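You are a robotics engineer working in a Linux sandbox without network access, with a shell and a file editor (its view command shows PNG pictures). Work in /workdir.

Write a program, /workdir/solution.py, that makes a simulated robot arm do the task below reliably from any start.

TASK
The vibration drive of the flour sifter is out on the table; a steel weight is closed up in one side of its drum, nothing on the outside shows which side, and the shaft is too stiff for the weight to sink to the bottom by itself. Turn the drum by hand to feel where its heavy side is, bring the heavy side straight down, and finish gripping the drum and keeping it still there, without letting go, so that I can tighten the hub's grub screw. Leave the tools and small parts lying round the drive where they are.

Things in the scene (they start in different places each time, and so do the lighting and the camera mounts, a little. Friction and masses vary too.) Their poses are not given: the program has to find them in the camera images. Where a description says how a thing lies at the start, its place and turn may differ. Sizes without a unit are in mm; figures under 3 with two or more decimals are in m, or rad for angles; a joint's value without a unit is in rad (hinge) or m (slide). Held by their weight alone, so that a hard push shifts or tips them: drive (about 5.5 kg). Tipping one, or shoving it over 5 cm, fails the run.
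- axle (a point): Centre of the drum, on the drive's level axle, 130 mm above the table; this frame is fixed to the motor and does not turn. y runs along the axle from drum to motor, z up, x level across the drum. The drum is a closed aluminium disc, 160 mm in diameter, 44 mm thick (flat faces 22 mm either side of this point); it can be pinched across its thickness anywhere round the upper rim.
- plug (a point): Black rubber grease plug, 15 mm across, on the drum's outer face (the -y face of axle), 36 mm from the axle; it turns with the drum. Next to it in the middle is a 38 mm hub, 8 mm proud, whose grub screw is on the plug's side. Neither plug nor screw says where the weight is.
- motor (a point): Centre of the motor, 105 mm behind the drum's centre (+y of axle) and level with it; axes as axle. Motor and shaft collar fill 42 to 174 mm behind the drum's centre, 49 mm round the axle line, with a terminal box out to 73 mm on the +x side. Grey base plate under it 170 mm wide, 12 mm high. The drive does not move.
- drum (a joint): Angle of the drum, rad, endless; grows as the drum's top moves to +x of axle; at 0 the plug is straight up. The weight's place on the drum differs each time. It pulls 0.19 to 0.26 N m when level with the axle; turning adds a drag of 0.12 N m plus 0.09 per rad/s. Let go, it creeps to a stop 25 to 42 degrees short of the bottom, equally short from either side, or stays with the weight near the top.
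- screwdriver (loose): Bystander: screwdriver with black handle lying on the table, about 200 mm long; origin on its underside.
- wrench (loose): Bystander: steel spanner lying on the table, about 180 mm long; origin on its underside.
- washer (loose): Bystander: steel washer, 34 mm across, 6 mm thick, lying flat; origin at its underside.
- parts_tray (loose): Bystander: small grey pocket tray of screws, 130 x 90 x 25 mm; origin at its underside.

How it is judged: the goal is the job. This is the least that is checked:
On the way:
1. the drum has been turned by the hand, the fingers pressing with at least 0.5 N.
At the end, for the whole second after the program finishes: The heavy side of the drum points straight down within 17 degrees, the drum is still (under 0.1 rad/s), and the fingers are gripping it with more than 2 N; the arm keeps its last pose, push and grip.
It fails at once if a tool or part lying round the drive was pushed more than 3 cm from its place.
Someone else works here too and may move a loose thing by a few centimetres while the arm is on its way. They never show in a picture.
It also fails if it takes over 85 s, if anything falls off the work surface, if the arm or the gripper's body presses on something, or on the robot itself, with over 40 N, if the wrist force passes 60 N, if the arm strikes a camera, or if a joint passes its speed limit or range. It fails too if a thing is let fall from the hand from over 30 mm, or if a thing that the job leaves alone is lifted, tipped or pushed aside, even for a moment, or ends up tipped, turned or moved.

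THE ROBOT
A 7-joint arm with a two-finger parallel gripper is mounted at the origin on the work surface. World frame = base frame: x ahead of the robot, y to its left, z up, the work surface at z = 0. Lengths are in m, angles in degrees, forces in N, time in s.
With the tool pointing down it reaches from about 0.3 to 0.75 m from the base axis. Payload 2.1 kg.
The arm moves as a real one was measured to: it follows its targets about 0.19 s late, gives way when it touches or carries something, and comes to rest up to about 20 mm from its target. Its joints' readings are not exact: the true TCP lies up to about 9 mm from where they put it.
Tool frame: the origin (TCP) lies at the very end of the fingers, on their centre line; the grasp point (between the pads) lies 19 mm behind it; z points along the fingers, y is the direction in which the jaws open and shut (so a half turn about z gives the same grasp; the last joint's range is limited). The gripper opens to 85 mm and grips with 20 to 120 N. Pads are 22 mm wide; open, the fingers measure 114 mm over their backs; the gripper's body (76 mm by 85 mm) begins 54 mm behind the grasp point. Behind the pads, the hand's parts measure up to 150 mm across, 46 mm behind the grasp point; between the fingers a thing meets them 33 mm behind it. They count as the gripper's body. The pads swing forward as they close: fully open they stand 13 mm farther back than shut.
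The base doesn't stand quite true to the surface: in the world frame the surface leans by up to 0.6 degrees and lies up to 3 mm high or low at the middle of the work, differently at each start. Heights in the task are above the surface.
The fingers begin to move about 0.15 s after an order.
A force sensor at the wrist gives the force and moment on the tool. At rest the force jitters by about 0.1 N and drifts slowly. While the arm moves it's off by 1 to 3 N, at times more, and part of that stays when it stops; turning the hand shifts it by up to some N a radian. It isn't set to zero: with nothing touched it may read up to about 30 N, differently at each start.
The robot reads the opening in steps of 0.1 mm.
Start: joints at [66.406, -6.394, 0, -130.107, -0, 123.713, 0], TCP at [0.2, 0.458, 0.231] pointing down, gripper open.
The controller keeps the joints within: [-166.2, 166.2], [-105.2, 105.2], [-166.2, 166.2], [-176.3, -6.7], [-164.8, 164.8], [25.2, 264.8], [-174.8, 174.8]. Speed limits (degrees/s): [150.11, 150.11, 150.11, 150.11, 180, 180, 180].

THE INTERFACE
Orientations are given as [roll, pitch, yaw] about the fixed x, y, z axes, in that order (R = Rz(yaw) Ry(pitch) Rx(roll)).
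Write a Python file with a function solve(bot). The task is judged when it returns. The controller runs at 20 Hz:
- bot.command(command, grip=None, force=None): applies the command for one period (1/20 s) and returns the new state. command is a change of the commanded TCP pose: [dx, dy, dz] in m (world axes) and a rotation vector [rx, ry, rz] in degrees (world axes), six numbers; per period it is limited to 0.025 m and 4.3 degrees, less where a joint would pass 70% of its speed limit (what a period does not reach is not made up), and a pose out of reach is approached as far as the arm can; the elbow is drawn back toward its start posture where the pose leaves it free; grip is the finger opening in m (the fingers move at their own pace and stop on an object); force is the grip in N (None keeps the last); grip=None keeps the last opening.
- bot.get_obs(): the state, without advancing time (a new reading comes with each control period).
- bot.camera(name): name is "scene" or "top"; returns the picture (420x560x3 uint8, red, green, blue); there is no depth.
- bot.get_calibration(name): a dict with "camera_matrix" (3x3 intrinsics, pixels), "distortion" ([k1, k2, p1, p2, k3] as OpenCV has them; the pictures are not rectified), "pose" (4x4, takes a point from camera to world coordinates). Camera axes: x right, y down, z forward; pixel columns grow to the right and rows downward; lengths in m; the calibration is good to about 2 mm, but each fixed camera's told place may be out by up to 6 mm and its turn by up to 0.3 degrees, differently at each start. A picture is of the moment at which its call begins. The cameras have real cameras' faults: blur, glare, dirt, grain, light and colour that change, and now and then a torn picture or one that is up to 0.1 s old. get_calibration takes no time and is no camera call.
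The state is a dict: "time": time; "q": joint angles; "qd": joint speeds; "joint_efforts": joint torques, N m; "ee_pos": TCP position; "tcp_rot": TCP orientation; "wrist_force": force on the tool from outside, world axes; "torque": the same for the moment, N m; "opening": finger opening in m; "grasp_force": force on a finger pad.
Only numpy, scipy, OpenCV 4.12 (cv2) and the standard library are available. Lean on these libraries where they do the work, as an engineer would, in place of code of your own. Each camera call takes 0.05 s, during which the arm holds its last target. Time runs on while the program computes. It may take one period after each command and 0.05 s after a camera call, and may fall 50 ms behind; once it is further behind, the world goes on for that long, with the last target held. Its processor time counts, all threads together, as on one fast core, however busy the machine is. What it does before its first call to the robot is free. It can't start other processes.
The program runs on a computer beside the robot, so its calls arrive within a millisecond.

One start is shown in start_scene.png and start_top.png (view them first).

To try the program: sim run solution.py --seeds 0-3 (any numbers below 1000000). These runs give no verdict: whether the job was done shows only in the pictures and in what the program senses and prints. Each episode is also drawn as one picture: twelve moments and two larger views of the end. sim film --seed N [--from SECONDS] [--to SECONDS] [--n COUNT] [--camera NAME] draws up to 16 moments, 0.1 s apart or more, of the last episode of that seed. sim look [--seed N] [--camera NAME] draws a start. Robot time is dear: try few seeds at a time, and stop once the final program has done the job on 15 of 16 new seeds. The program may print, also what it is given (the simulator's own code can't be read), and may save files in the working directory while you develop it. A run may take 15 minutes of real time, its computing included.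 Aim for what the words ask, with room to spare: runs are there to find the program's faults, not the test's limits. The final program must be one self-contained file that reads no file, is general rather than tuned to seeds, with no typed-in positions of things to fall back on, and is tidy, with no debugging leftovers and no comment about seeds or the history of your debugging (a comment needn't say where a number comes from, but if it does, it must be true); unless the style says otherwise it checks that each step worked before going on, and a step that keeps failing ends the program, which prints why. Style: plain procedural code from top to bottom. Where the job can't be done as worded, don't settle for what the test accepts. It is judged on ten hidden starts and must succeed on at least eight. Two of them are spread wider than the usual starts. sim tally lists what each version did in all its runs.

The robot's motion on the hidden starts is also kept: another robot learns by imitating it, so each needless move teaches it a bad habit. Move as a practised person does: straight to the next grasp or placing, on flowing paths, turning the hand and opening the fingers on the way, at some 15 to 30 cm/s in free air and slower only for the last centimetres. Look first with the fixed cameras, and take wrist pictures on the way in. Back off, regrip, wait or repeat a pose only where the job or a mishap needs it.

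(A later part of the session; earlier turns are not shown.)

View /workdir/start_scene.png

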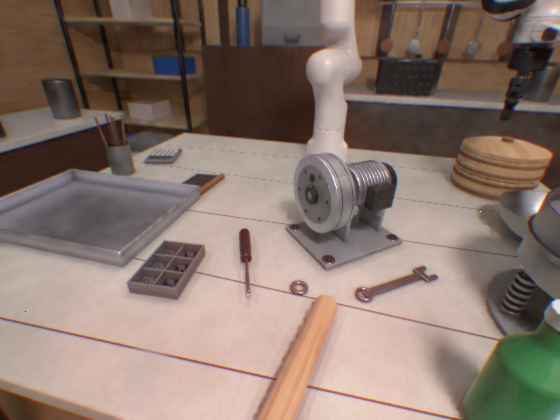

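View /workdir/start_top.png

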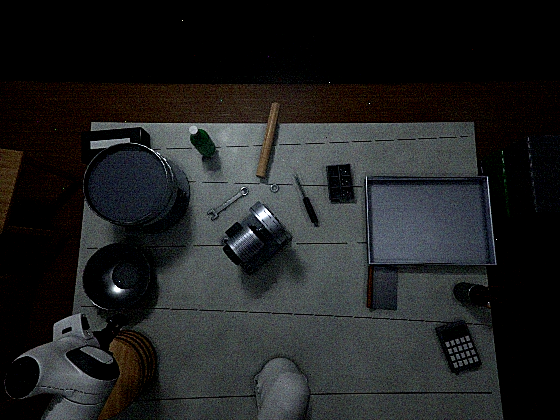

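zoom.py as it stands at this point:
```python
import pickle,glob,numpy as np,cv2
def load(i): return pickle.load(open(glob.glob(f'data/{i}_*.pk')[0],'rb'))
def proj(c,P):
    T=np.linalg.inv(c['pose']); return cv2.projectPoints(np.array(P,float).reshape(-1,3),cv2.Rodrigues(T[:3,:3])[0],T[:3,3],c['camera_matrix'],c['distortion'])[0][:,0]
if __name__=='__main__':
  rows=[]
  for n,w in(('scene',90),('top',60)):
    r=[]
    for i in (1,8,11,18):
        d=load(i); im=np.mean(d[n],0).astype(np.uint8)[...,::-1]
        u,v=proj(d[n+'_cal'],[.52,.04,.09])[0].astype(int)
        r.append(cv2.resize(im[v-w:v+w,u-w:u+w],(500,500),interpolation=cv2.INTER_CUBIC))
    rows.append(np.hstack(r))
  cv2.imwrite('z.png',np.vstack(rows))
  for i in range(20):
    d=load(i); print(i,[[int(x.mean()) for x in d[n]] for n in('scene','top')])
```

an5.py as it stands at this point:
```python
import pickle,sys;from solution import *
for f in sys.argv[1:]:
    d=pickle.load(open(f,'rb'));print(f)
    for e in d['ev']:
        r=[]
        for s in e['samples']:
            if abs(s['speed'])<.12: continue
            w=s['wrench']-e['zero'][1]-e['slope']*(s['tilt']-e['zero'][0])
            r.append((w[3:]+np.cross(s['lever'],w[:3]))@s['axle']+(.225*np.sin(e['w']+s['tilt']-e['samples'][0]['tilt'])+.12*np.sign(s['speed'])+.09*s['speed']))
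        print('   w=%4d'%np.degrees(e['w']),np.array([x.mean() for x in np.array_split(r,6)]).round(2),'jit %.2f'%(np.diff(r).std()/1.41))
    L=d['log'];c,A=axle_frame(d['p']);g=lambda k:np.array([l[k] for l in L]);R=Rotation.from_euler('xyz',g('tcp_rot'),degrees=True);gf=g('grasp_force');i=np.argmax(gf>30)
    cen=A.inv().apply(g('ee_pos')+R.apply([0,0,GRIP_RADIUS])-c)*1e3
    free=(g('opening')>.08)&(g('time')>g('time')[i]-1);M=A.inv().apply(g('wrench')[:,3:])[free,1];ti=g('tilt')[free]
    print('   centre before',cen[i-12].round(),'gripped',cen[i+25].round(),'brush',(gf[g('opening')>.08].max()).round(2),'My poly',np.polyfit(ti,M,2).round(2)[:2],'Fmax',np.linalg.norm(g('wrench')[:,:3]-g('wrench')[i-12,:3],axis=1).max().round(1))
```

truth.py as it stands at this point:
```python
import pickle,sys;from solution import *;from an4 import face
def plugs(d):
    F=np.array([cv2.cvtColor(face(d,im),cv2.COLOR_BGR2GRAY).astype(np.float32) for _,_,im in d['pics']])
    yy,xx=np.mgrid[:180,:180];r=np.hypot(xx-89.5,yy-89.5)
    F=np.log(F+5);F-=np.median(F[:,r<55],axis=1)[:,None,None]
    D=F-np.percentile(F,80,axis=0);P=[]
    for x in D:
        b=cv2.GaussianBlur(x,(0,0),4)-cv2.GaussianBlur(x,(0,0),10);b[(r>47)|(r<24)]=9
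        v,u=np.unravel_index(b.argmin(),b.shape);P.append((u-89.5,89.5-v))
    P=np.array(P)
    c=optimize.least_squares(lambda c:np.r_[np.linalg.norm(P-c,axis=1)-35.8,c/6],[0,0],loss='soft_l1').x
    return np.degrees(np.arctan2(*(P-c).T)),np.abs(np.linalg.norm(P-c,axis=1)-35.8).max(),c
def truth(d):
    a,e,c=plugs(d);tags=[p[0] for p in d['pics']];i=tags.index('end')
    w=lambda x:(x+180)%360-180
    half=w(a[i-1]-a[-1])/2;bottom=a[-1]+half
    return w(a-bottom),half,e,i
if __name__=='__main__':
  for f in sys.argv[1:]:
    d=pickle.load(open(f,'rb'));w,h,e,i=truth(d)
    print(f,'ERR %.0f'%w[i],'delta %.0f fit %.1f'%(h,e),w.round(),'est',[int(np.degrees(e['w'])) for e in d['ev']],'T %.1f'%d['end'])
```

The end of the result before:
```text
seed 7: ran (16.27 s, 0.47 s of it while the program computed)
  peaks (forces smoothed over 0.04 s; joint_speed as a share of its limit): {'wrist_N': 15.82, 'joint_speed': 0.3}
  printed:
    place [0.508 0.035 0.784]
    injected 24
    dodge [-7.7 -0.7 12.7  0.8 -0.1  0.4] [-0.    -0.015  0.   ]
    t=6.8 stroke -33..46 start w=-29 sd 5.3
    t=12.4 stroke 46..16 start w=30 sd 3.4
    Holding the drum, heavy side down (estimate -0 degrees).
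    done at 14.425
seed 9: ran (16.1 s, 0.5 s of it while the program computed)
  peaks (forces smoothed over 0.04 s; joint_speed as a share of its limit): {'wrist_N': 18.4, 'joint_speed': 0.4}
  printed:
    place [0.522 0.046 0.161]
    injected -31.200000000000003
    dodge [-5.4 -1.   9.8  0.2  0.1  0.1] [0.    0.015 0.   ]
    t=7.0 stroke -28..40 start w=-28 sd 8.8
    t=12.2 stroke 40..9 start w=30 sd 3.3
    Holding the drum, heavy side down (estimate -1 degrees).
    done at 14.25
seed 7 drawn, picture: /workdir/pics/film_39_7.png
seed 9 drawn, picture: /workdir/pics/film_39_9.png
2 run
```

```bash
cd /workdir; sed -n '1,55p;185,460p' solution.py
```

View /workdir/pics/film_39_7.png

```text
"""Bring the heavy side of the sifter drive's drum straight down and hold it there.

1. Find the drive by fitting its edges to the pictures of both fixed cameras.
2. Pinch the rim and turn the drum, feeling whether the weight resists or helps.
3. Let go. The drum creeps to a known distance short of the bottom, which fixes the angle
   more finely than the wrist sensor can.
4. Pinch again, turn the rest of the way, check the feel once more and keep holding.

What is known of the weight is kept as a weighted set of guesses, each of which turns with
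the hand while the drum is gripped and creeps like the drum while it is free.
"""
import cv2
import numpy as np
from scipy import ndimage, optimize
from scipy.spatial.transform import Rotation

PERIOD = 0.05

# The drive in its axle frame. Cylinders: (radius, y from, y to). Boxes: opposite corners.
AXLE_HEIGHT = 0.130
DRUM_THICKNESS = 0.044
CYLINDERS = [(0.080, -0.022, 0.022),    # drum
             (0.032, 0.045, 0.060),     # collar
             (0.046, 0.060, 0.149),     # motor
             (0.038, 0.149, 0.174)]     # end cap
BOXES = [((-0.085, -0.035, -0.130), (0.085, 0.179, -0.118)),    # base plate
         ((0.040, 0.079, -0.025), (0.073, 0.131, 0.018))]       # terminal box
EDGE_DIRECTIONS = 12
MIN_EDGE_SCORE = 0.29

# The drum's mechanics, N m.
PULLS = np.linspace(0.19, 0.26, 6)
DRY_DRAGS = np.array([0.11, 0.12, 0.13])
VISCOUS_DRAG = 0.09                         # per rad/s
CREEP_TIME = 7.0                            # s, enough to creep down from near the top

# The arm and the hand.
SHOULDER = np.array([0.0, 0.0, 0.333])
WRIST_REACH = (0.345, 0.75)                 # shoulder to wrist sensor, elbow clear of its ends
SENSOR_TO_TCP = 0.2804
LAG_PERIODS = 4
TILT_SHORTFALL = np.radians(1.5)            # the hand stops this far short of a commanded tilt
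HAND_WEIGHT_MOMENT = np.array([0.13, 0.0, 1.35])    # weight times its offset, tool axes
TURNING_INERTIA = 0.11                      # hand and drum about the axle, kg m^2
OPEN = 0.085
GRIP_FORCE = 45.0
GRIP_RADIUS = 0.054                         # axle to TCP
STROKE = np.radians(80)
TURN_SPEED = np.radians(28)
TRAVEL_SPEED = 0.19
BUMP_FORCE = 6.0
JAM_FORCE = 30.0
TOLERANCE = np.radians(12)
MAX_GRIPS = 6

        place, score = fit_drive([make_view(bot, name) for name in ("scene", "top")])
        if score > MIN_EDGE_SCORE:
            return place
    raise RuntimeError("the drive was not found in the pictures")


# ---------------------------------------------------------------- guesses at the weight

def wrap(angle):
    return (angle + np.pi) % (2 * np.pi) - np.pi


def first_guesses():
    """Every angle of the weight from the bottom, with every pull and drag, all equally likely."""
    angle, pull, drag = (grid.ravel() for grid in
                         np.meshgrid(np.radians(np.arange(-180, 180, 1.5)), PULLS, DRY_DRAGS))
    return {"angle": angle, "pull": pull, "drag": drag, "belief": np.full(len(angle), 1 / len(angle))}


def creep(guesses, seconds):
    """The guessed angles after the drum has been free for that long."""
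    angle = guesses["angle"]
    count = max(1, round(seconds / 0.1))
    for _ in range(count):
        pull = guesses["pull"] * np.sin(angle)
        excess = pull - np.clip(pull, -guesses["drag"], guesses["drag"])
        angle = angle - excess / VISCOUS_DRAG * seconds / count
    return angle


def best_guess(guesses, angle):
    """The mean of the angles, and whether nearly all belief lies within tolerance of it."""
    mean = np.angle(guesses["belief"] @ np.exp(1j * angle))
    return mean, guesses["belief"] @ (np.abs(wrap(angle - mean)) < TOLERANCE) > 0.95


def weigh_guesses(guesses, samples, zero, zero_slope):
    """Favour the guesses that explain the torque felt during a turn.

    `zero` is (tilt, wrench) with the hand free; the sensor's zero moves by `zero_slope`
    per radian of tilt.
    """
    times = np.array([sample["time"] for sample in samples])
    speeds = np.array([sample["speed"] for sample in samples])
    accelerations = np.gradient(ndimage.gaussian_filter1d(speeds, 1.5), times)
    moving = np.abs(speeds) > 0.12
    if moving.sum() < 5:
        return
    misses = []
    for sample, speed, acceleration in zip(samples, speeds, accelerations):
        wrench = sample["wrench"] - zero[1] - zero_slope * (sample["tilt"] - zero[0])
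        felt = (wrench[3:] + np.cross(sample["lever"], wrench[:3])) @ sample["axle"]
        resistance = (guesses["pull"] * np.sin(sample["angle"]) + guesses["drag"] * np.sign(speed)
                      + VISCOUS_DRAG * speed + TURNING_INERTIA * acceleration)
        misses.append(felt + resistance)
    misses, times = np.array(misses)[moving], times[moving]
    # The error is jitter, a slow wander and an offset, and now and then larger than usual.
    covariance = (0.09 ** 2 * np.eye(len(times)) + 0.04 ** 2
                  + 0.05 ** 2 * np.exp(-np.abs(times[:, None] - times) / 0.6))
    distance = np.sum(misses * (np.linalg.inv(covariance) @ misses), axis=0)
    likelihood = np.exp(-0.5 * (distance - distance.min()) / max(1.0, distance.min() / len(times)))
    guesses["belief"] *= likelihood / (guesses["belief"] @ likelihood)


# ---------------------------------------------------------------- moving the hand

def hand_rotation(state):
    return Rotation.from_euler("xyz", state["tcp_rot"], degrees=True)


def hand_tilt(job):
    """The hand's measured angle about the axle; 0 is above the drum, pointing down."""
    x, _, z = job["axes"].inv().apply(hand_rotation(job["state"]).apply([0, 0, -1]))
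    return np.arctan2(x, z)


def hand_wrench(job):
    """Force and moment at the wrist sensor, less the moment of the hand's own weight."""
    state = job["state"]
    own = np.cross(hand_rotation(state).apply(HAND_WEIGHT_MOMENT), [0, 0, -1])
    return np.r_[state["wrist_force"], state["torque"] - own]


def rim_pose(job, tilt):
    """The TCP pose that pinches the rim at that angle about the axle."""
    rotation = job["axes"] * Rotation.from_euler("YX", [tilt, np.pi])
    return job["centre"] - rotation.apply([0, 0, GRIP_RADIUS]), rotation


def tilt_range(job):
    """The ends of a stroke: within the elbow's reach and short of a straight wrist."""
    across = job["axes"].apply([1, 0, 0])
    skew = abs(wrap(np.arctan2(across[1], across[0]) - np.arctan2(job["centre"][1], job["centre"][0])))
    tilts = []
    for tilt in np.arange(-np.radians(26) - 0.3 * skew, np.radians(48), np.radians(1)):
        position, rotation = rim_pose(job, tilt)
        reach = np.linalg.norm(position - rotation.apply([0, 0, SENSOR_TO_TCP]) - SHOULDER)
        if WRIST_REACH[0] < reach < WRIST_REACH[1]:
            tilts.append(tilt)
    if len(tilts) < 20:
        raise RuntimeError("the drum is out of reach")
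    return max(tilts[0], tilts[-1] - STROKE), tilts[-1]


def gripping(job):
    return job["state"]["grasp_force"] > 10 and abs(job["state"]["opening"] - DRUM_THICKNESS) < 0.006


def step(bot, job, position, rotation, grip=None):
    """Command a pose for one period and carry the guesses along."""
    change = np.r_[position - job["position"], (rotation * job["rotation"].inv()).as_rotvec(degrees=True)]
    time, tilt, held = job["state"]["time"], hand_tilt(job), gripping(job)
    job.update(position=position, rotation=rotation, state=bot.command(change, grip, GRIP_FORCE))
    guesses, elapsed, turned = job["guesses"], job["state"]["time"] - time, hand_tilt(job) - tilt
    job["speed"] = turned / elapsed
    guesses["angle"] = guesses["angle"] + turned if held else creep(guesses, elapsed)


def hold(bot, job, seconds, grip=None):
    """Keep the pose. Returns the mean wrench meanwhile."""
    wrenches = []
    for _ in range(round(seconds / PERIOD)):
        step(bot, job, job["position"], job["rotation"], grip)
        wrenches.append(hand_wrench(job))
    return np.mean(wrenches, axis=0)


def ease(seconds):
    """Progress from 0 to 1, one value per period, with a smooth start and stop."""
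    s = np.linspace(0, 1, round(seconds / PERIOD) + 1)[1:]
    return s * s * (3 - 2 * s)


def reach_rim(bot, job, tilt):
    """Swing over the drive and come down astride the rim. False if a finger bumped into it."""
    start, first = job["position"], job["rotation"]
    goal, last = rim_pose(job, tilt)
    above = goal + [0, 0, 0.12]
    s = np.linspace(0, 1, 200)[:, None]
    curve = ((1 - s) ** 4 * start + 4 * s * (1 - s) ** 3 * np.r_[start[:2], above[2]]
             + (6 * s ** 2 * (1 - s) ** 2 + 4 * s ** 3 * (1 - s)) * above + s ** 4 * goal)
    along = np.r_[0, np.cumsum(np.linalg.norm(np.diff(curve, axis=0), axis=1))]
    swing = (last * first.inv()).as_rotvec()
    progress = np.r_[ease(max(1.0, along[-1] / TRAVEL_SPEED)), np.ones(5)]
    path = np.array([np.interp(progress * along[-1], along, axis) for axis in curve.T]).T
    axle, trim, free = job["axes"].apply([0, 1, 0]), np.zeros(3), hand_wrench(job)
    for i, done in enumerate(progress):
        turned = 1 - (1 - done) ** 1.5
        step(bot, job, path[i] + trim, Rotation.from_rotvec(turned * swing) * first, OPEN)
        if done > 0.9:      # steer out the arm's sideways miss
            trim += 0.1 * axle * (axle @ (path[i - LAG_PERIODS] - job["state"]["ee_pos"]))
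        wrench = hand_wrench(job)
        if job["state"]["ee_pos"][2] > goal[2] + 0.05:
            free += 0.3 * (wrench - free)
        elif wrench[2] - free[2] > BUMP_FORCE:
            dodge(bot, job, wrench - free)
            return False
    job.update(centre=job["centre"] + trim, tilt=tilt)
    return True


def dodge(bot, job, wrench):
    """Lift off the rim and move the axle's place toward the finger that landed on it."""
    axle = job["axes"].apply([0, 1, 0])
    at_tcp = wrench[3:] - np.cross(hand_rotation(job["state"]).apply([0, 0, SENSOR_TO_TCP]), wrench[:3])
    job["centre"] = job["centre"] + 0.015 * axle * np.sign(at_tcp @ np.cross(axle, wrench[:3]))
    start = job["position"]
    for done in ease(0.6):
        step(bot, job, start + [0, 0, 0.06 * done], job["rotation"])


def slide_round(bot, job, tilt):
    """Carry the open hand round to that tilt, lifting it a little to clear the creeping drum."""
    start = job["tilt"]
    for done in ease(0.5 + abs(tilt - start) / (1.2 * TURN_SPEED)):
        position, rotation = rim_pose(job, start + done * (tilt - start))
        lift = 0.018 * abs(tilt - start) * np.sin(np.pi * done)
        step(bot, job, position - rotation.apply([0, 0, lift]), rotation)
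    job["tilt"] = tilt
    hold(bot, job, 0.25)


def follow_rim(bot, job, tilt, free, grip=None):
    """One period on the rim, letting the axle's place give way so that the drive is not shoved."""
    wrench = hand_wrench(job) - free
    if np.linalg.norm(wrench[:3]) > JAM_FORCE:
        raise RuntimeError("the drum resists with too much force")
    fingers = hand_rotation(job["state"]).apply([0, 0, 1])
    axle = job["axes"].apply([0, 1, 0])
    twist = wrench[3:] - np.cross(SENSOR_TO_TCP * fingers, wrench[:3])
    twist -= axle * (twist @ axle)
    job["centre"] = job["centre"] + 0.002 * PERIOD * wrench[:3]
    job["axes"] = Rotation.from_rotvec(0.03 * PERIOD * twist) * job["axes"]
    job["tilt"] = tilt
    step(bot, job, *rim_pose(job, tilt), grip)


def pinch(bot, job, free):
    """Close the fingers, gently for the last millimetres. False if they do not find the drum."""
    for opening in np.r_[np.linspace(0.072, 0.052, 5), np.linspace(0.050, 0.042, 5), np.zeros(15)]:
        follow_rim(bot, job, job["tilt"], free, opening)
        if gripping(job) and job["state"]["grasp_force"] > 0.7 * GRIP_FORCE:
            return True
    return False


def turn(bot, job, angle, free):
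    """Turn the gripped drum by that angle. Returns what was felt on the way."""
    start, samples = job["tilt"], []
    for done in np.r_[ease(0.3 + abs(angle) / TURN_SPEED), np.ones(6)]:
        follow_rim(bot, job, start + done * angle, free)
        if not gripping(job):
            raise RuntimeError("the drum slipped from the fingers")
        samples.append({"time": job["state"]["time"], "tilt": hand_tilt(job), "speed": job["speed"],
                        "wrench": hand_wrench(job), "angle": job["guesses"]["angle"],
                        "axle": job["axes"].apply([0, 1, 0]),
                        "lever": hand_rotation(job["state"]).apply([0, 0, -SENSOR_TO_TCP - GRIP_RADIUS])})
    return samples


def let_go(bot, job):
    hold(bot, job, 0.6, OPEN)
    if job["state"]["opening"] < DRUM_THICKNESS + 0.02:
        raise RuntimeError("the fingers did not open")


def wait_for_creep(bot, job, rest):
    """Wait until the drum should have all but reached its resting angle."""
    guesses = job["guesses"]
    for _ in range(round(CREEP_TIME / PERIOD)):
        if guesses["belief"] @ (np.abs(guesses["angle"] - rest) < np.radians(4)) > 0.96:
            return
        hold(bot, job, PERIOD)


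# ---------------------------------------------------------------- the job

def set_weight_down(bot):
    place = find_drive(bot)
    # A half turn gives the same pinch: take the frame whose x points away from the robot.
    place[2] = wrap(2 * place[2]) / 2
    centre, axes = axle_frame(place)
    state = bot.get_obs()
    job = {"state": state, "position": state["ee_pos"], "rotation": hand_rotation(state),
           "centre": centre, "axes": axes, "guesses": first_guesses()}
    guesses = job["guesses"]
    low, high = tilt_range(job)

    if not any(reach_rim(bot, job, low) for _ in range(3)):
        raise RuntimeError("the fingers keep landing on the rim")

    known, zero_slope = False, None
    for _ in range(MAX_GRIPS):
        free = hold(bot, job, 0.3)
        zero = hand_tilt(job), free
        if not pinch(bot, job, free):
            raise RuntimeError("the fingers did not close on the drum")

        if known:
            for _ in range(2):
                angle, _ = best_guess(guesses, guesses["angle"])
                goal = hand_tilt(job) - angle - np.sign(angle) * TILT_SHORTFALL
                samples = turn(bot, job, np.clip(goal, low - 0.1, high) - job["tilt"], free)
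                weigh_guesses(guesses, samples, zero, zero_slope)
                angle, known = best_guess(guesses, guesses["angle"])
                if not known:
                    break
                if abs(angle) < np.radians(5):
                    hold(bot, job, 0.3)
                    print(f"Holding the drum, heavy side down (estimate {np.degrees(angle):+.0f} degrees).")
                    return
            let_go(bot, job)
        else:
            samples = turn(bot, job, high - low, free)
            let_go(bot, job)
            zero_slope = (hold(bot, job, 0.4) - free) / (hand_tilt(job) - zero[0])
```

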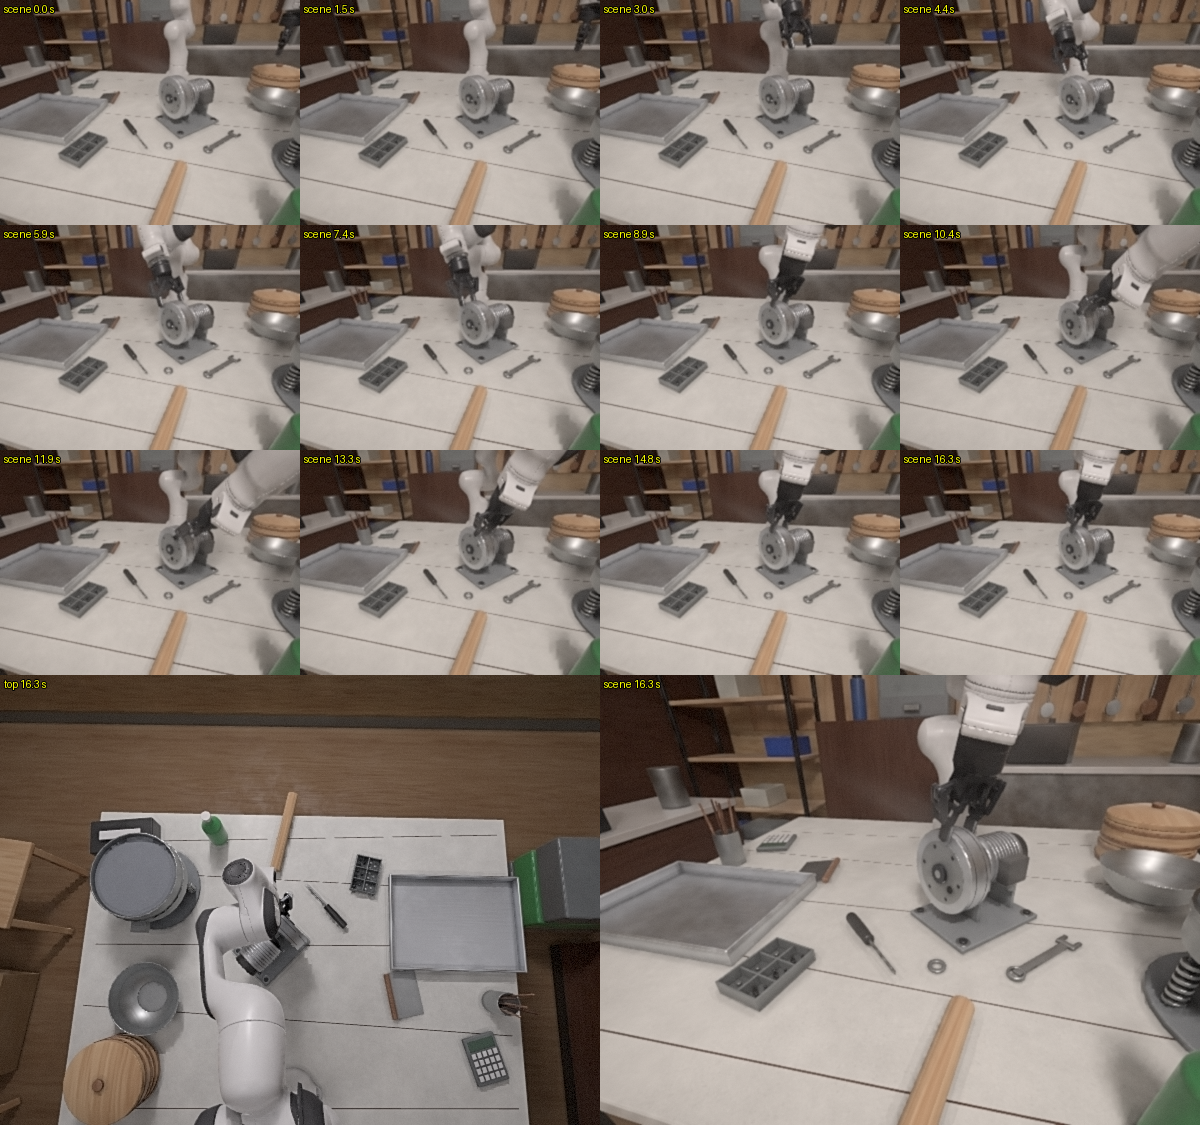

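```bash
cd /workdir; cat > clr.py <<'E'
from zoom import *
out=[]
for i in (10,7,15):
    d=load(i);r=[]
    for n in('scene','top'):
        im=np.median(d[n],0).astype(np.uint8)[...,::-1];im=cv2.resize(im,None,fx=1.6,fy=1.6)
        c=d['top_cal'];
        for z,col in((.15,(255,0,0)),(.2,(0,200,0)),(.25,(0,0,255)),(.3,(0,200,255))):
            u,v={10:(130,178),7:(133,172),15:(126,178)}[i]
            ray=c['pose'][:3,:3]@np.r_[cv2.undistortPoints(np.array([[[u,v]]],float),c['camera_matrix'],c['distortion'])[0,0],1];k=(z-c['pose'][2,3])/ray[2];P=c['pose'][:3,3]+k*ray;R=41/330*k
            if n=='top':print(i,P.round(3),round(R,3))
            a=np.linspace(0,6.3,80)
            for q in proj(d[n+'_cal'],P+R*np.c_[np.cos(a),np.sin(a),0*a]): cv2.circle(im,tuple((q*1.6).astype(int).tolist()),1,col,-1)
        r.append(im)
    out.append(np.hstack(r))
cv2.imwrite('z.png',np.vstack(out))
E
python3 clr.py
```

View /workdir/z.png

```text
10 [0.729 0.539 0.15 ] 0.145
10 [0.715 0.513 0.2  ] 0.139
10 [0.7   0.487 0.25 ] 0.132
10 [0.686 0.461 0.3  ] 0.126
7 [0.715 0.52  0.15 ] 0.144
7 [0.7   0.494 0.2  ] 0.137
7 [0.685 0.469 0.25 ] 0.13
7 [0.67  0.443 0.3  ] 0.124
15 [0.735 0.521 0.15 ] 0.144
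15 [0.721 0.495 0.2  ] 0.137
15 [0.707 0.47  0.25 ] 0.131
15 [0.694 0.444 0.3  ] 0.125
```

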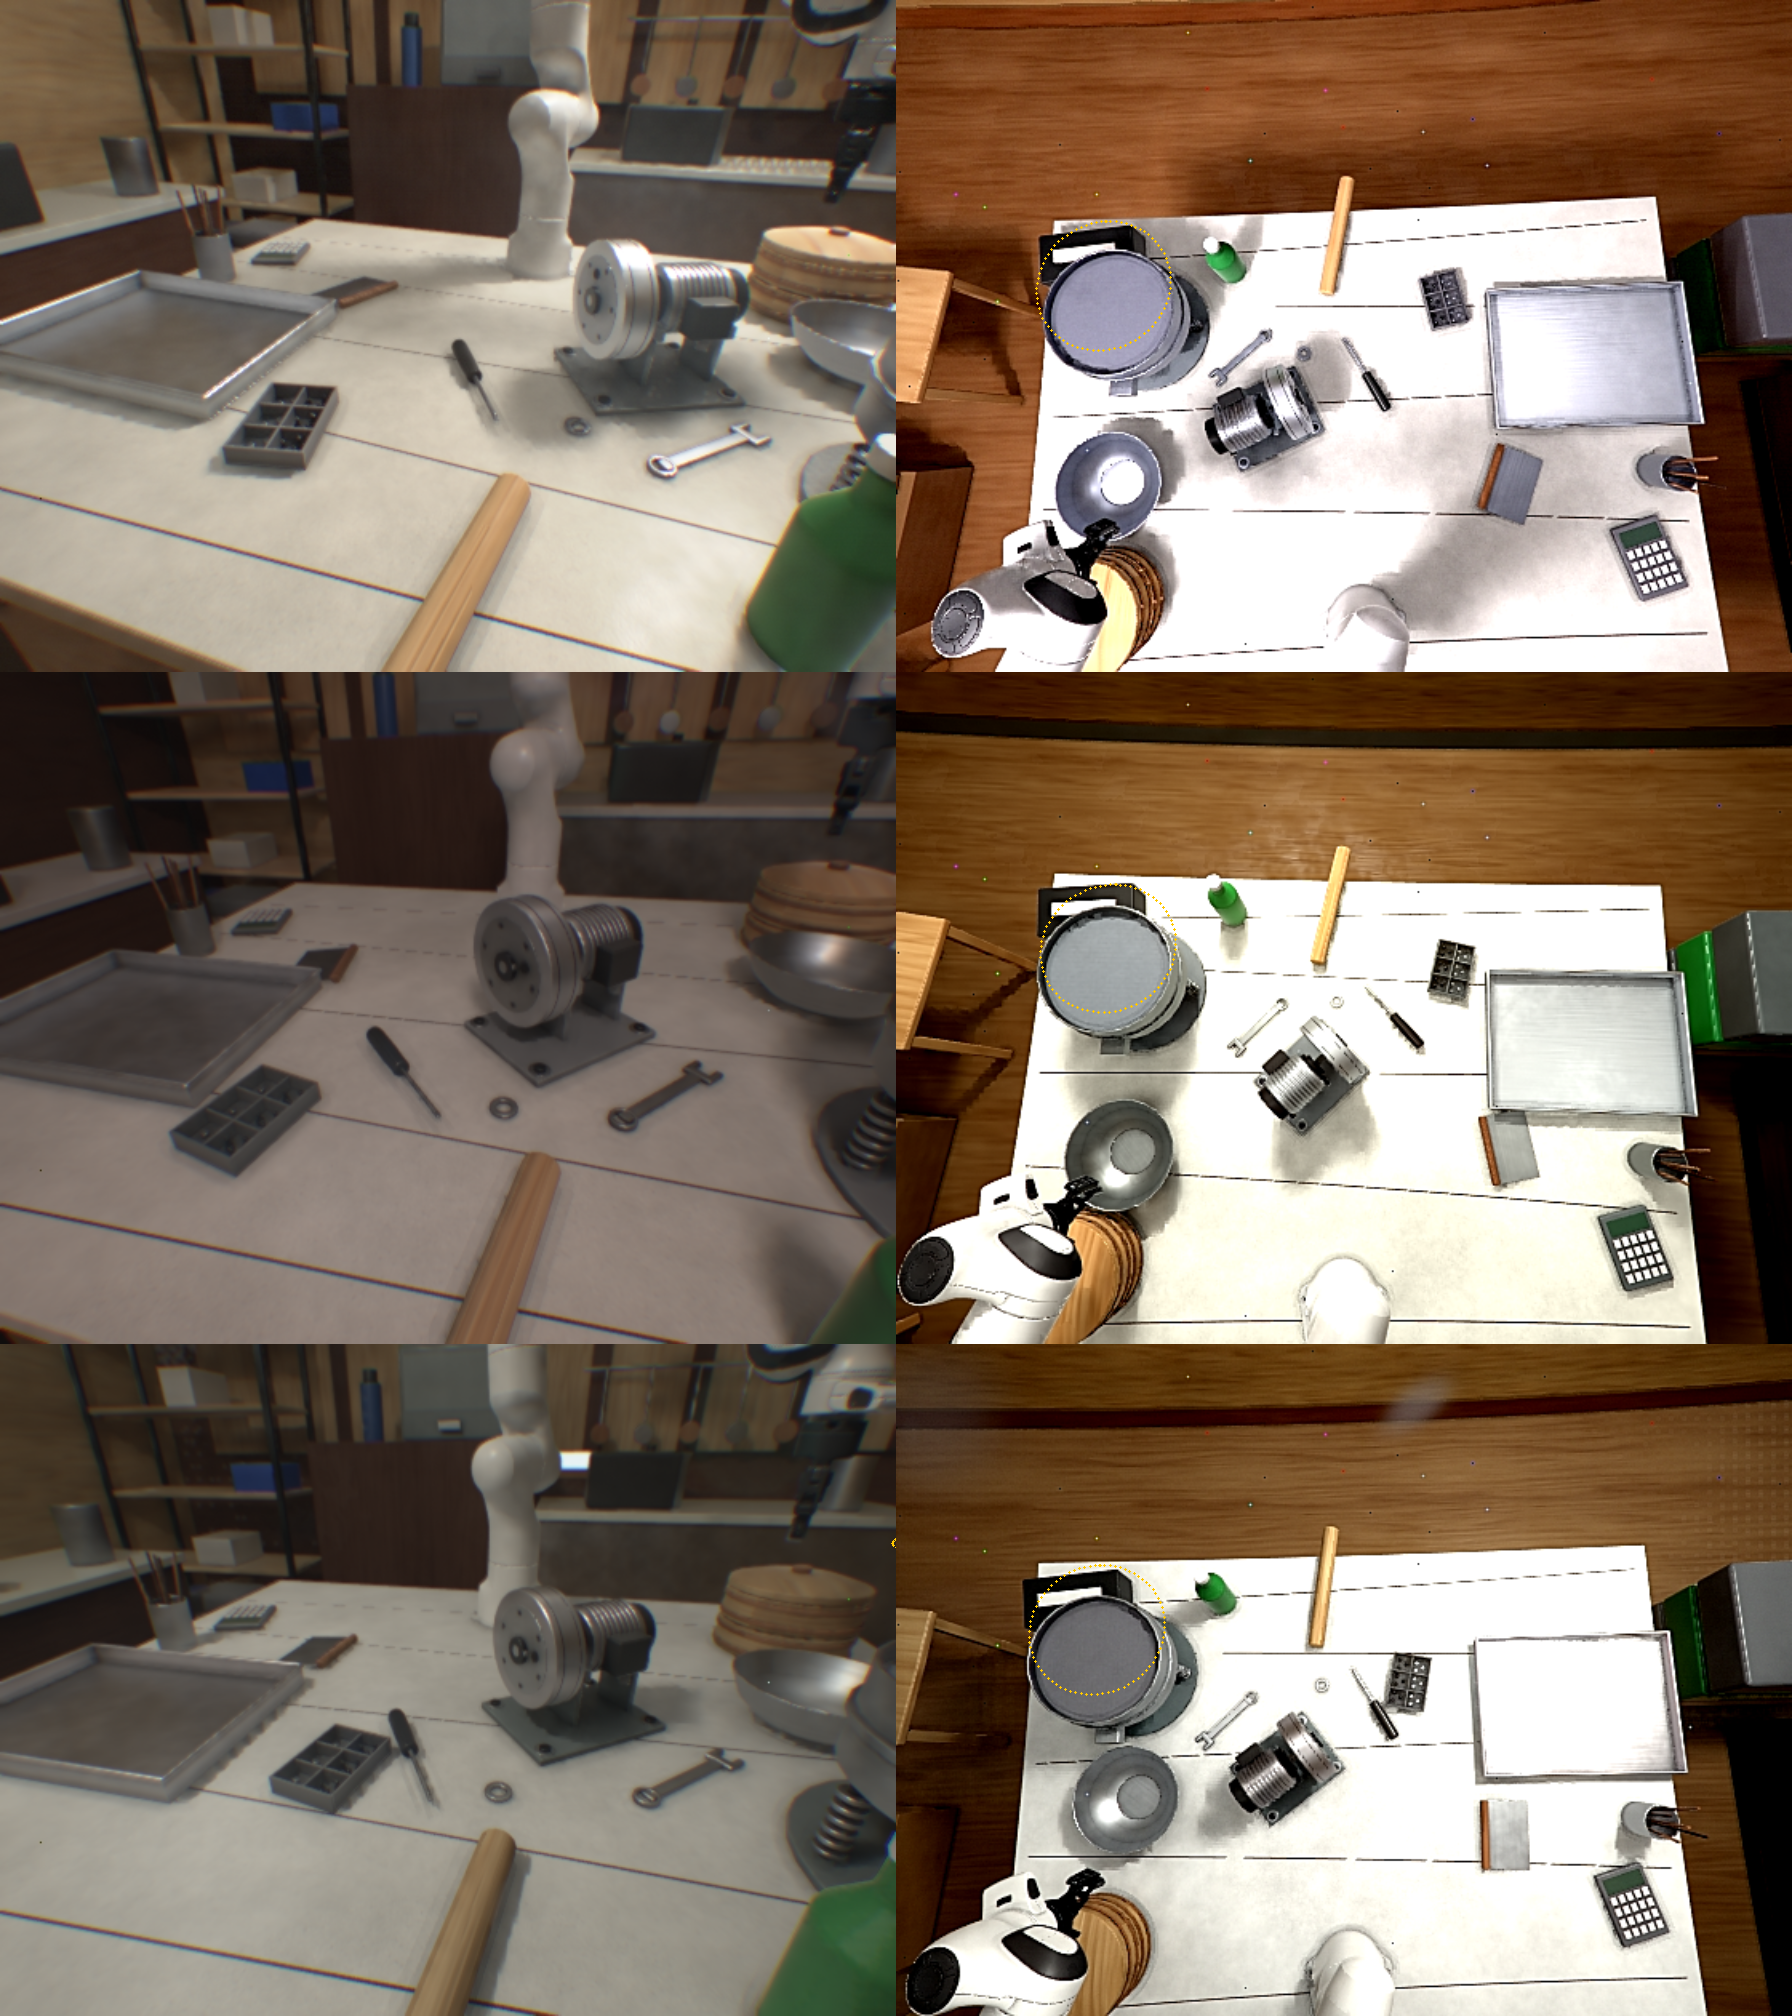

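```bash
cd /workdir; python3 - <<'E'
s=open('solution.py').read()
def rep(a,b):
    global s
    assert s.count(a)==1,a
    s=s.replace(a,b)
rep('''        reach = np.linalg.norm(position - rotation.apply([0, 0, SENSOR_TO_TCP]) - SHOULDER)
        if WRIST_REACH[0] < reach < WRIST_REACH[1]:
''','''        wrist = position - rotation.apply([0, 0, SENSOR_TO_TCP])
        if WRIST_REACH[0] < np.linalg.norm(wrist - SHOULDER) < WRIST_REACH[1] and wrist[1] < WRIST_LEFT:
''')
rep('''    return max(tilts[0], tilts[-1] - STROKE), tilts[-1]
''','''    low = max(tilts[0], min(-STROKE / 2, tilts[-1] - STROKE))
    return low, min(tilts[-1], low + STROKE)
''')
rep("SENSOR_TO_TCP = 0.2804\n","WRIST_LEFT = 0.28                           # the wrist leans no farther toward the tall sifter\nSENSOR_TO_TCP = 0.2804\n")
rep("                angle, _ = best_guess(guesses, guesses[\"angle\"])\n","                angle = best_guess(guesses, guesses[\"angle\"])[0]\n")
rep("def set_weight_down(bot):","def bring_weight_down(bot):");rep("        set_weight_down(bot)","        bring_weight_down(bot)")
open('solution.py','w').write(s)
t=open('truth.py').read()
t=t.replace("b[(r>47)|(r<24)]=9","b[(r>47)|(r<24)]=9;b[cv2.GaussianBlur(x,(0,0),12)<-.3]=9")
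open('truth.py','w').write(t)
E
rm runs/*; cat solution.py harness.py > dev.py; sim run dev.py --seeds 100-107 | grep -v "drawn\|printed";  python3 truth.py runs/*; python3 an5.py runs/* | grep -v w= | paste - -; python3 an4.py runs/*
```

View /workdir/z.png

```text
seed 100: ran (26.56 s, 0.61 s of it while the program computed)
  peaks (forces smoothed over 0.04 s; joint_speed as a share of its limit): {'wrist_N': 10.55, 'joint_speed': 0.38}
    place [0.463 0.087 0.397]
    t=5.1 stroke -25..47 start w=-165 sd 13.3
    t=12.9 stroke -16..19 start w=-34 sd 4.6
    Holding the drum, heavy side down (estimate +1 degrees).
    done at 15.0583
    FRESH FEEL of end angle 2 sd 11
seed 101: ran (24.34 s, 0.54 s of it while the program computed)
  peaks (forces smoothed over 0.04 s; joint_speed as a share of its limit): {'wrist_N': 8.32, 'joint_speed': 0.4}
    place [0.507 0.007 0.171]
    t=5.4 stroke -28..46 start w=-27 sd 11.2
    t=11.2 stroke 46..13 start w=30 sd 3.5
    Holding the drum, heavy side down (estimate -2 degrees).
    done at 13.2417
    FRESH FEEL of end angle -9 sd 13
seed 102: ran (28.07 s, 0.57 s of it while the program computed)
  peaks (forces smoothed over 0.04 s; joint_speed as a share of its limit): {'wrist_N': 11.06, 'joint_speed': 0.46}
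    place [ 0.565 -0.106  0.459]
    t=6.1 stroke -37..36 start w=165 sd 13.7
    t=14.2 stroke -18..20 start w=-36 sd 10.7
    Holding the drum, heavy side down (estimate +2 degrees).
    done at 16.425
    FRESH FEEL of end angle 16 sd 15
seed 103: ran (23.26 s, 0.56 s of it while the program computed)
  peaks (forces smoothed over 0.04 s; joint_speed as a share of its limit): {'wrist_N': 8.5, 'joint_speed': 0.41}
    place [0.509 0.082 0.191]
    t=5.2 stroke -26..44 start w=-29 sd 7.6
    t=10.4 stroke 43..11 start w=31 sd 3.3
    Holding the drum, heavy side down (estimate -1 degrees).
    done at 12.3583
    FRESH FEEL of end angle -0 sd 18
seed 104: ran (25.96 s, 0.51 s of it while the program computed)
  peaks (forces smoothed over 0.04 s; joint_speed as a share of its limit): {'wrist_N': 9.82, 'joint_speed': 0.34}
    place [0.542 0.002 0.816]
    t=5.6 stroke -40..39 start w=29 sd 8.0
    t=12.7 stroke 39..7 start w=31 sd 4.4
    Holding the drum, heavy side down (estimate -1 degrees).
    done at 14.7583
    FRESH FEEL of end angle 7 sd 15
seed 105: ran (25.93 s, 0.53 s of it while the program computed)
  peaks (forces smoothed over 0.04 s; joint_speed as a share of its limit): {'wrist_N': 11.33, 'joint_speed': 0.33}
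    place [ 0.514 -0.022  0.487]
    t=5.6 stroke -35..44 start w=29 sd 5.9
    t=12.7 stroke 44..12 start w=31 sd 4.1
    Holding the drum, heavy side down (estimate -1 degrees).
    done at 14.7333
    FRESH FEEL of end angle -7 sd 13
seed 106: ran (26.42 s, 0.57 s of it while the program computed)
  peaks (forces smoothed over 0.04 s; joint_speed as a share of its limit): {'wrist_N': 10.6, 'joint_speed': 0.34}
    place [0.516 0.084 0.851]
    t=5.3 stroke -38..41 start w=34 sd 5.4
    t=12.9 stroke 41..6 start w=34 sd 4.8
    Holding the drum, heavy side down (estimate -1 degrees).
    done at 15.125
    FRESH FEEL of end angle 1 sd 14
seed 107: ran (25.73 s, 0.48 s of it while the program computed)
  peaks (forces smoothed over 0.04 s; joint_speed as a share of its limit): {'wrist_N': 13.86, 'joint_speed': 0.35}
    place [ 0.553 -0.012  0.749]
    t=5.6 stroke -39..39 start w=12 sd 19.4
    t=12.5 stroke 40..8 start w=32 sd 4.7
    Holding the drum, heavy side down (estimate -1 degrees).
    done at 14.5333
    FRESH FEEL of end angle -5 sd 27
8 run
runs/462_22.pk ERR 15 delta -29 fit 2.3 [-158. -161.  -29.   15.   79.   29.] est [-165, -34] T 15.1
runs/507_9.pk ERR -82 delta 2 fit 8.0 [ -7.  -2.   2. -82. -20.  -2.] est [-27, 30] T 13.2
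runs/508_10.pk ERR 18 delta -38 fit 19.9 [ 32.  38. -38.  18.  49.  38.] est [-29, 30] T 12.4
runs/514_27.pk ERR -87 delta 23 fit 10.4 [145. 142.  23. -87. -50. -23.] est [29, 31] T 14.7
runs/516_48.pk ERR 47 delta 84 fit 10.8 [ 86.  83.  84.  47.  59. -84.] est [34, 34] T 15.1
runs/542_46.pk ERR -3 delta 31 fit 0.9 [ 63.  31.  31.  -3. -79. -31.] est [28, 31] T 14.8
runs/553_42.pk ERR 2 delta 36 fit 2.8 [ 39.  35.  36.   2. -78. -36.] est [11, 31] T 14.5
runs/565_26.pk ERR 108 delta -62 fit 8.5 [ 54.  54. -62. 108.   5.  62.] est [164, -36] T 16.4
runs/462_22.pk	   centre before [-3. -2. -3.] gripped [ -4. -13.   3.] brush 0.0 My poly [ 0.12 -0.02] Fmax 26.5
runs/507_9.pk	   centre before [-2. -3. -3.] gripped [-3. -4. -2.] brush 0.0 My poly [-0.07 -0.09] Fmax 6.7
runs/508_10.pk	   centre before [-1.  0. -2.] gripped [-1. -5. -2.] brush 0.0 My poly [0.05 0.32] Fmax 6.4
runs/514_27.pk	   centre before [-4. -1. -1.] gripped [-7. -6.  0.] brush 0.0 My poly [ 0.05 -0.16] Fmax 10.7
runs/516_48.pk	   centre before [-3.  0. -0.] gripped [-5. -4.  2.] brush 0.0 My poly [0.01 0.02] Fmax 11.8
runs/542_46.pk	   centre before [-3.  1. -1.] gripped [-5. -7.  2.] brush 0.0 My poly [-0.02 -0.  ] Fmax 7.4
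runs/553_42.pk	   centre before [-4.  2. -1.] gripped [-4.  2.  0.] brush 0.0 My poly [-0.03  0.04] Fmax 9.6
runs/565_26.pk	   centre before [-5.  1. -2.] gripped [-6. -2. -1.] brush 0.0 My poly [ 0.08 -0.  ] Fmax 11.0
```

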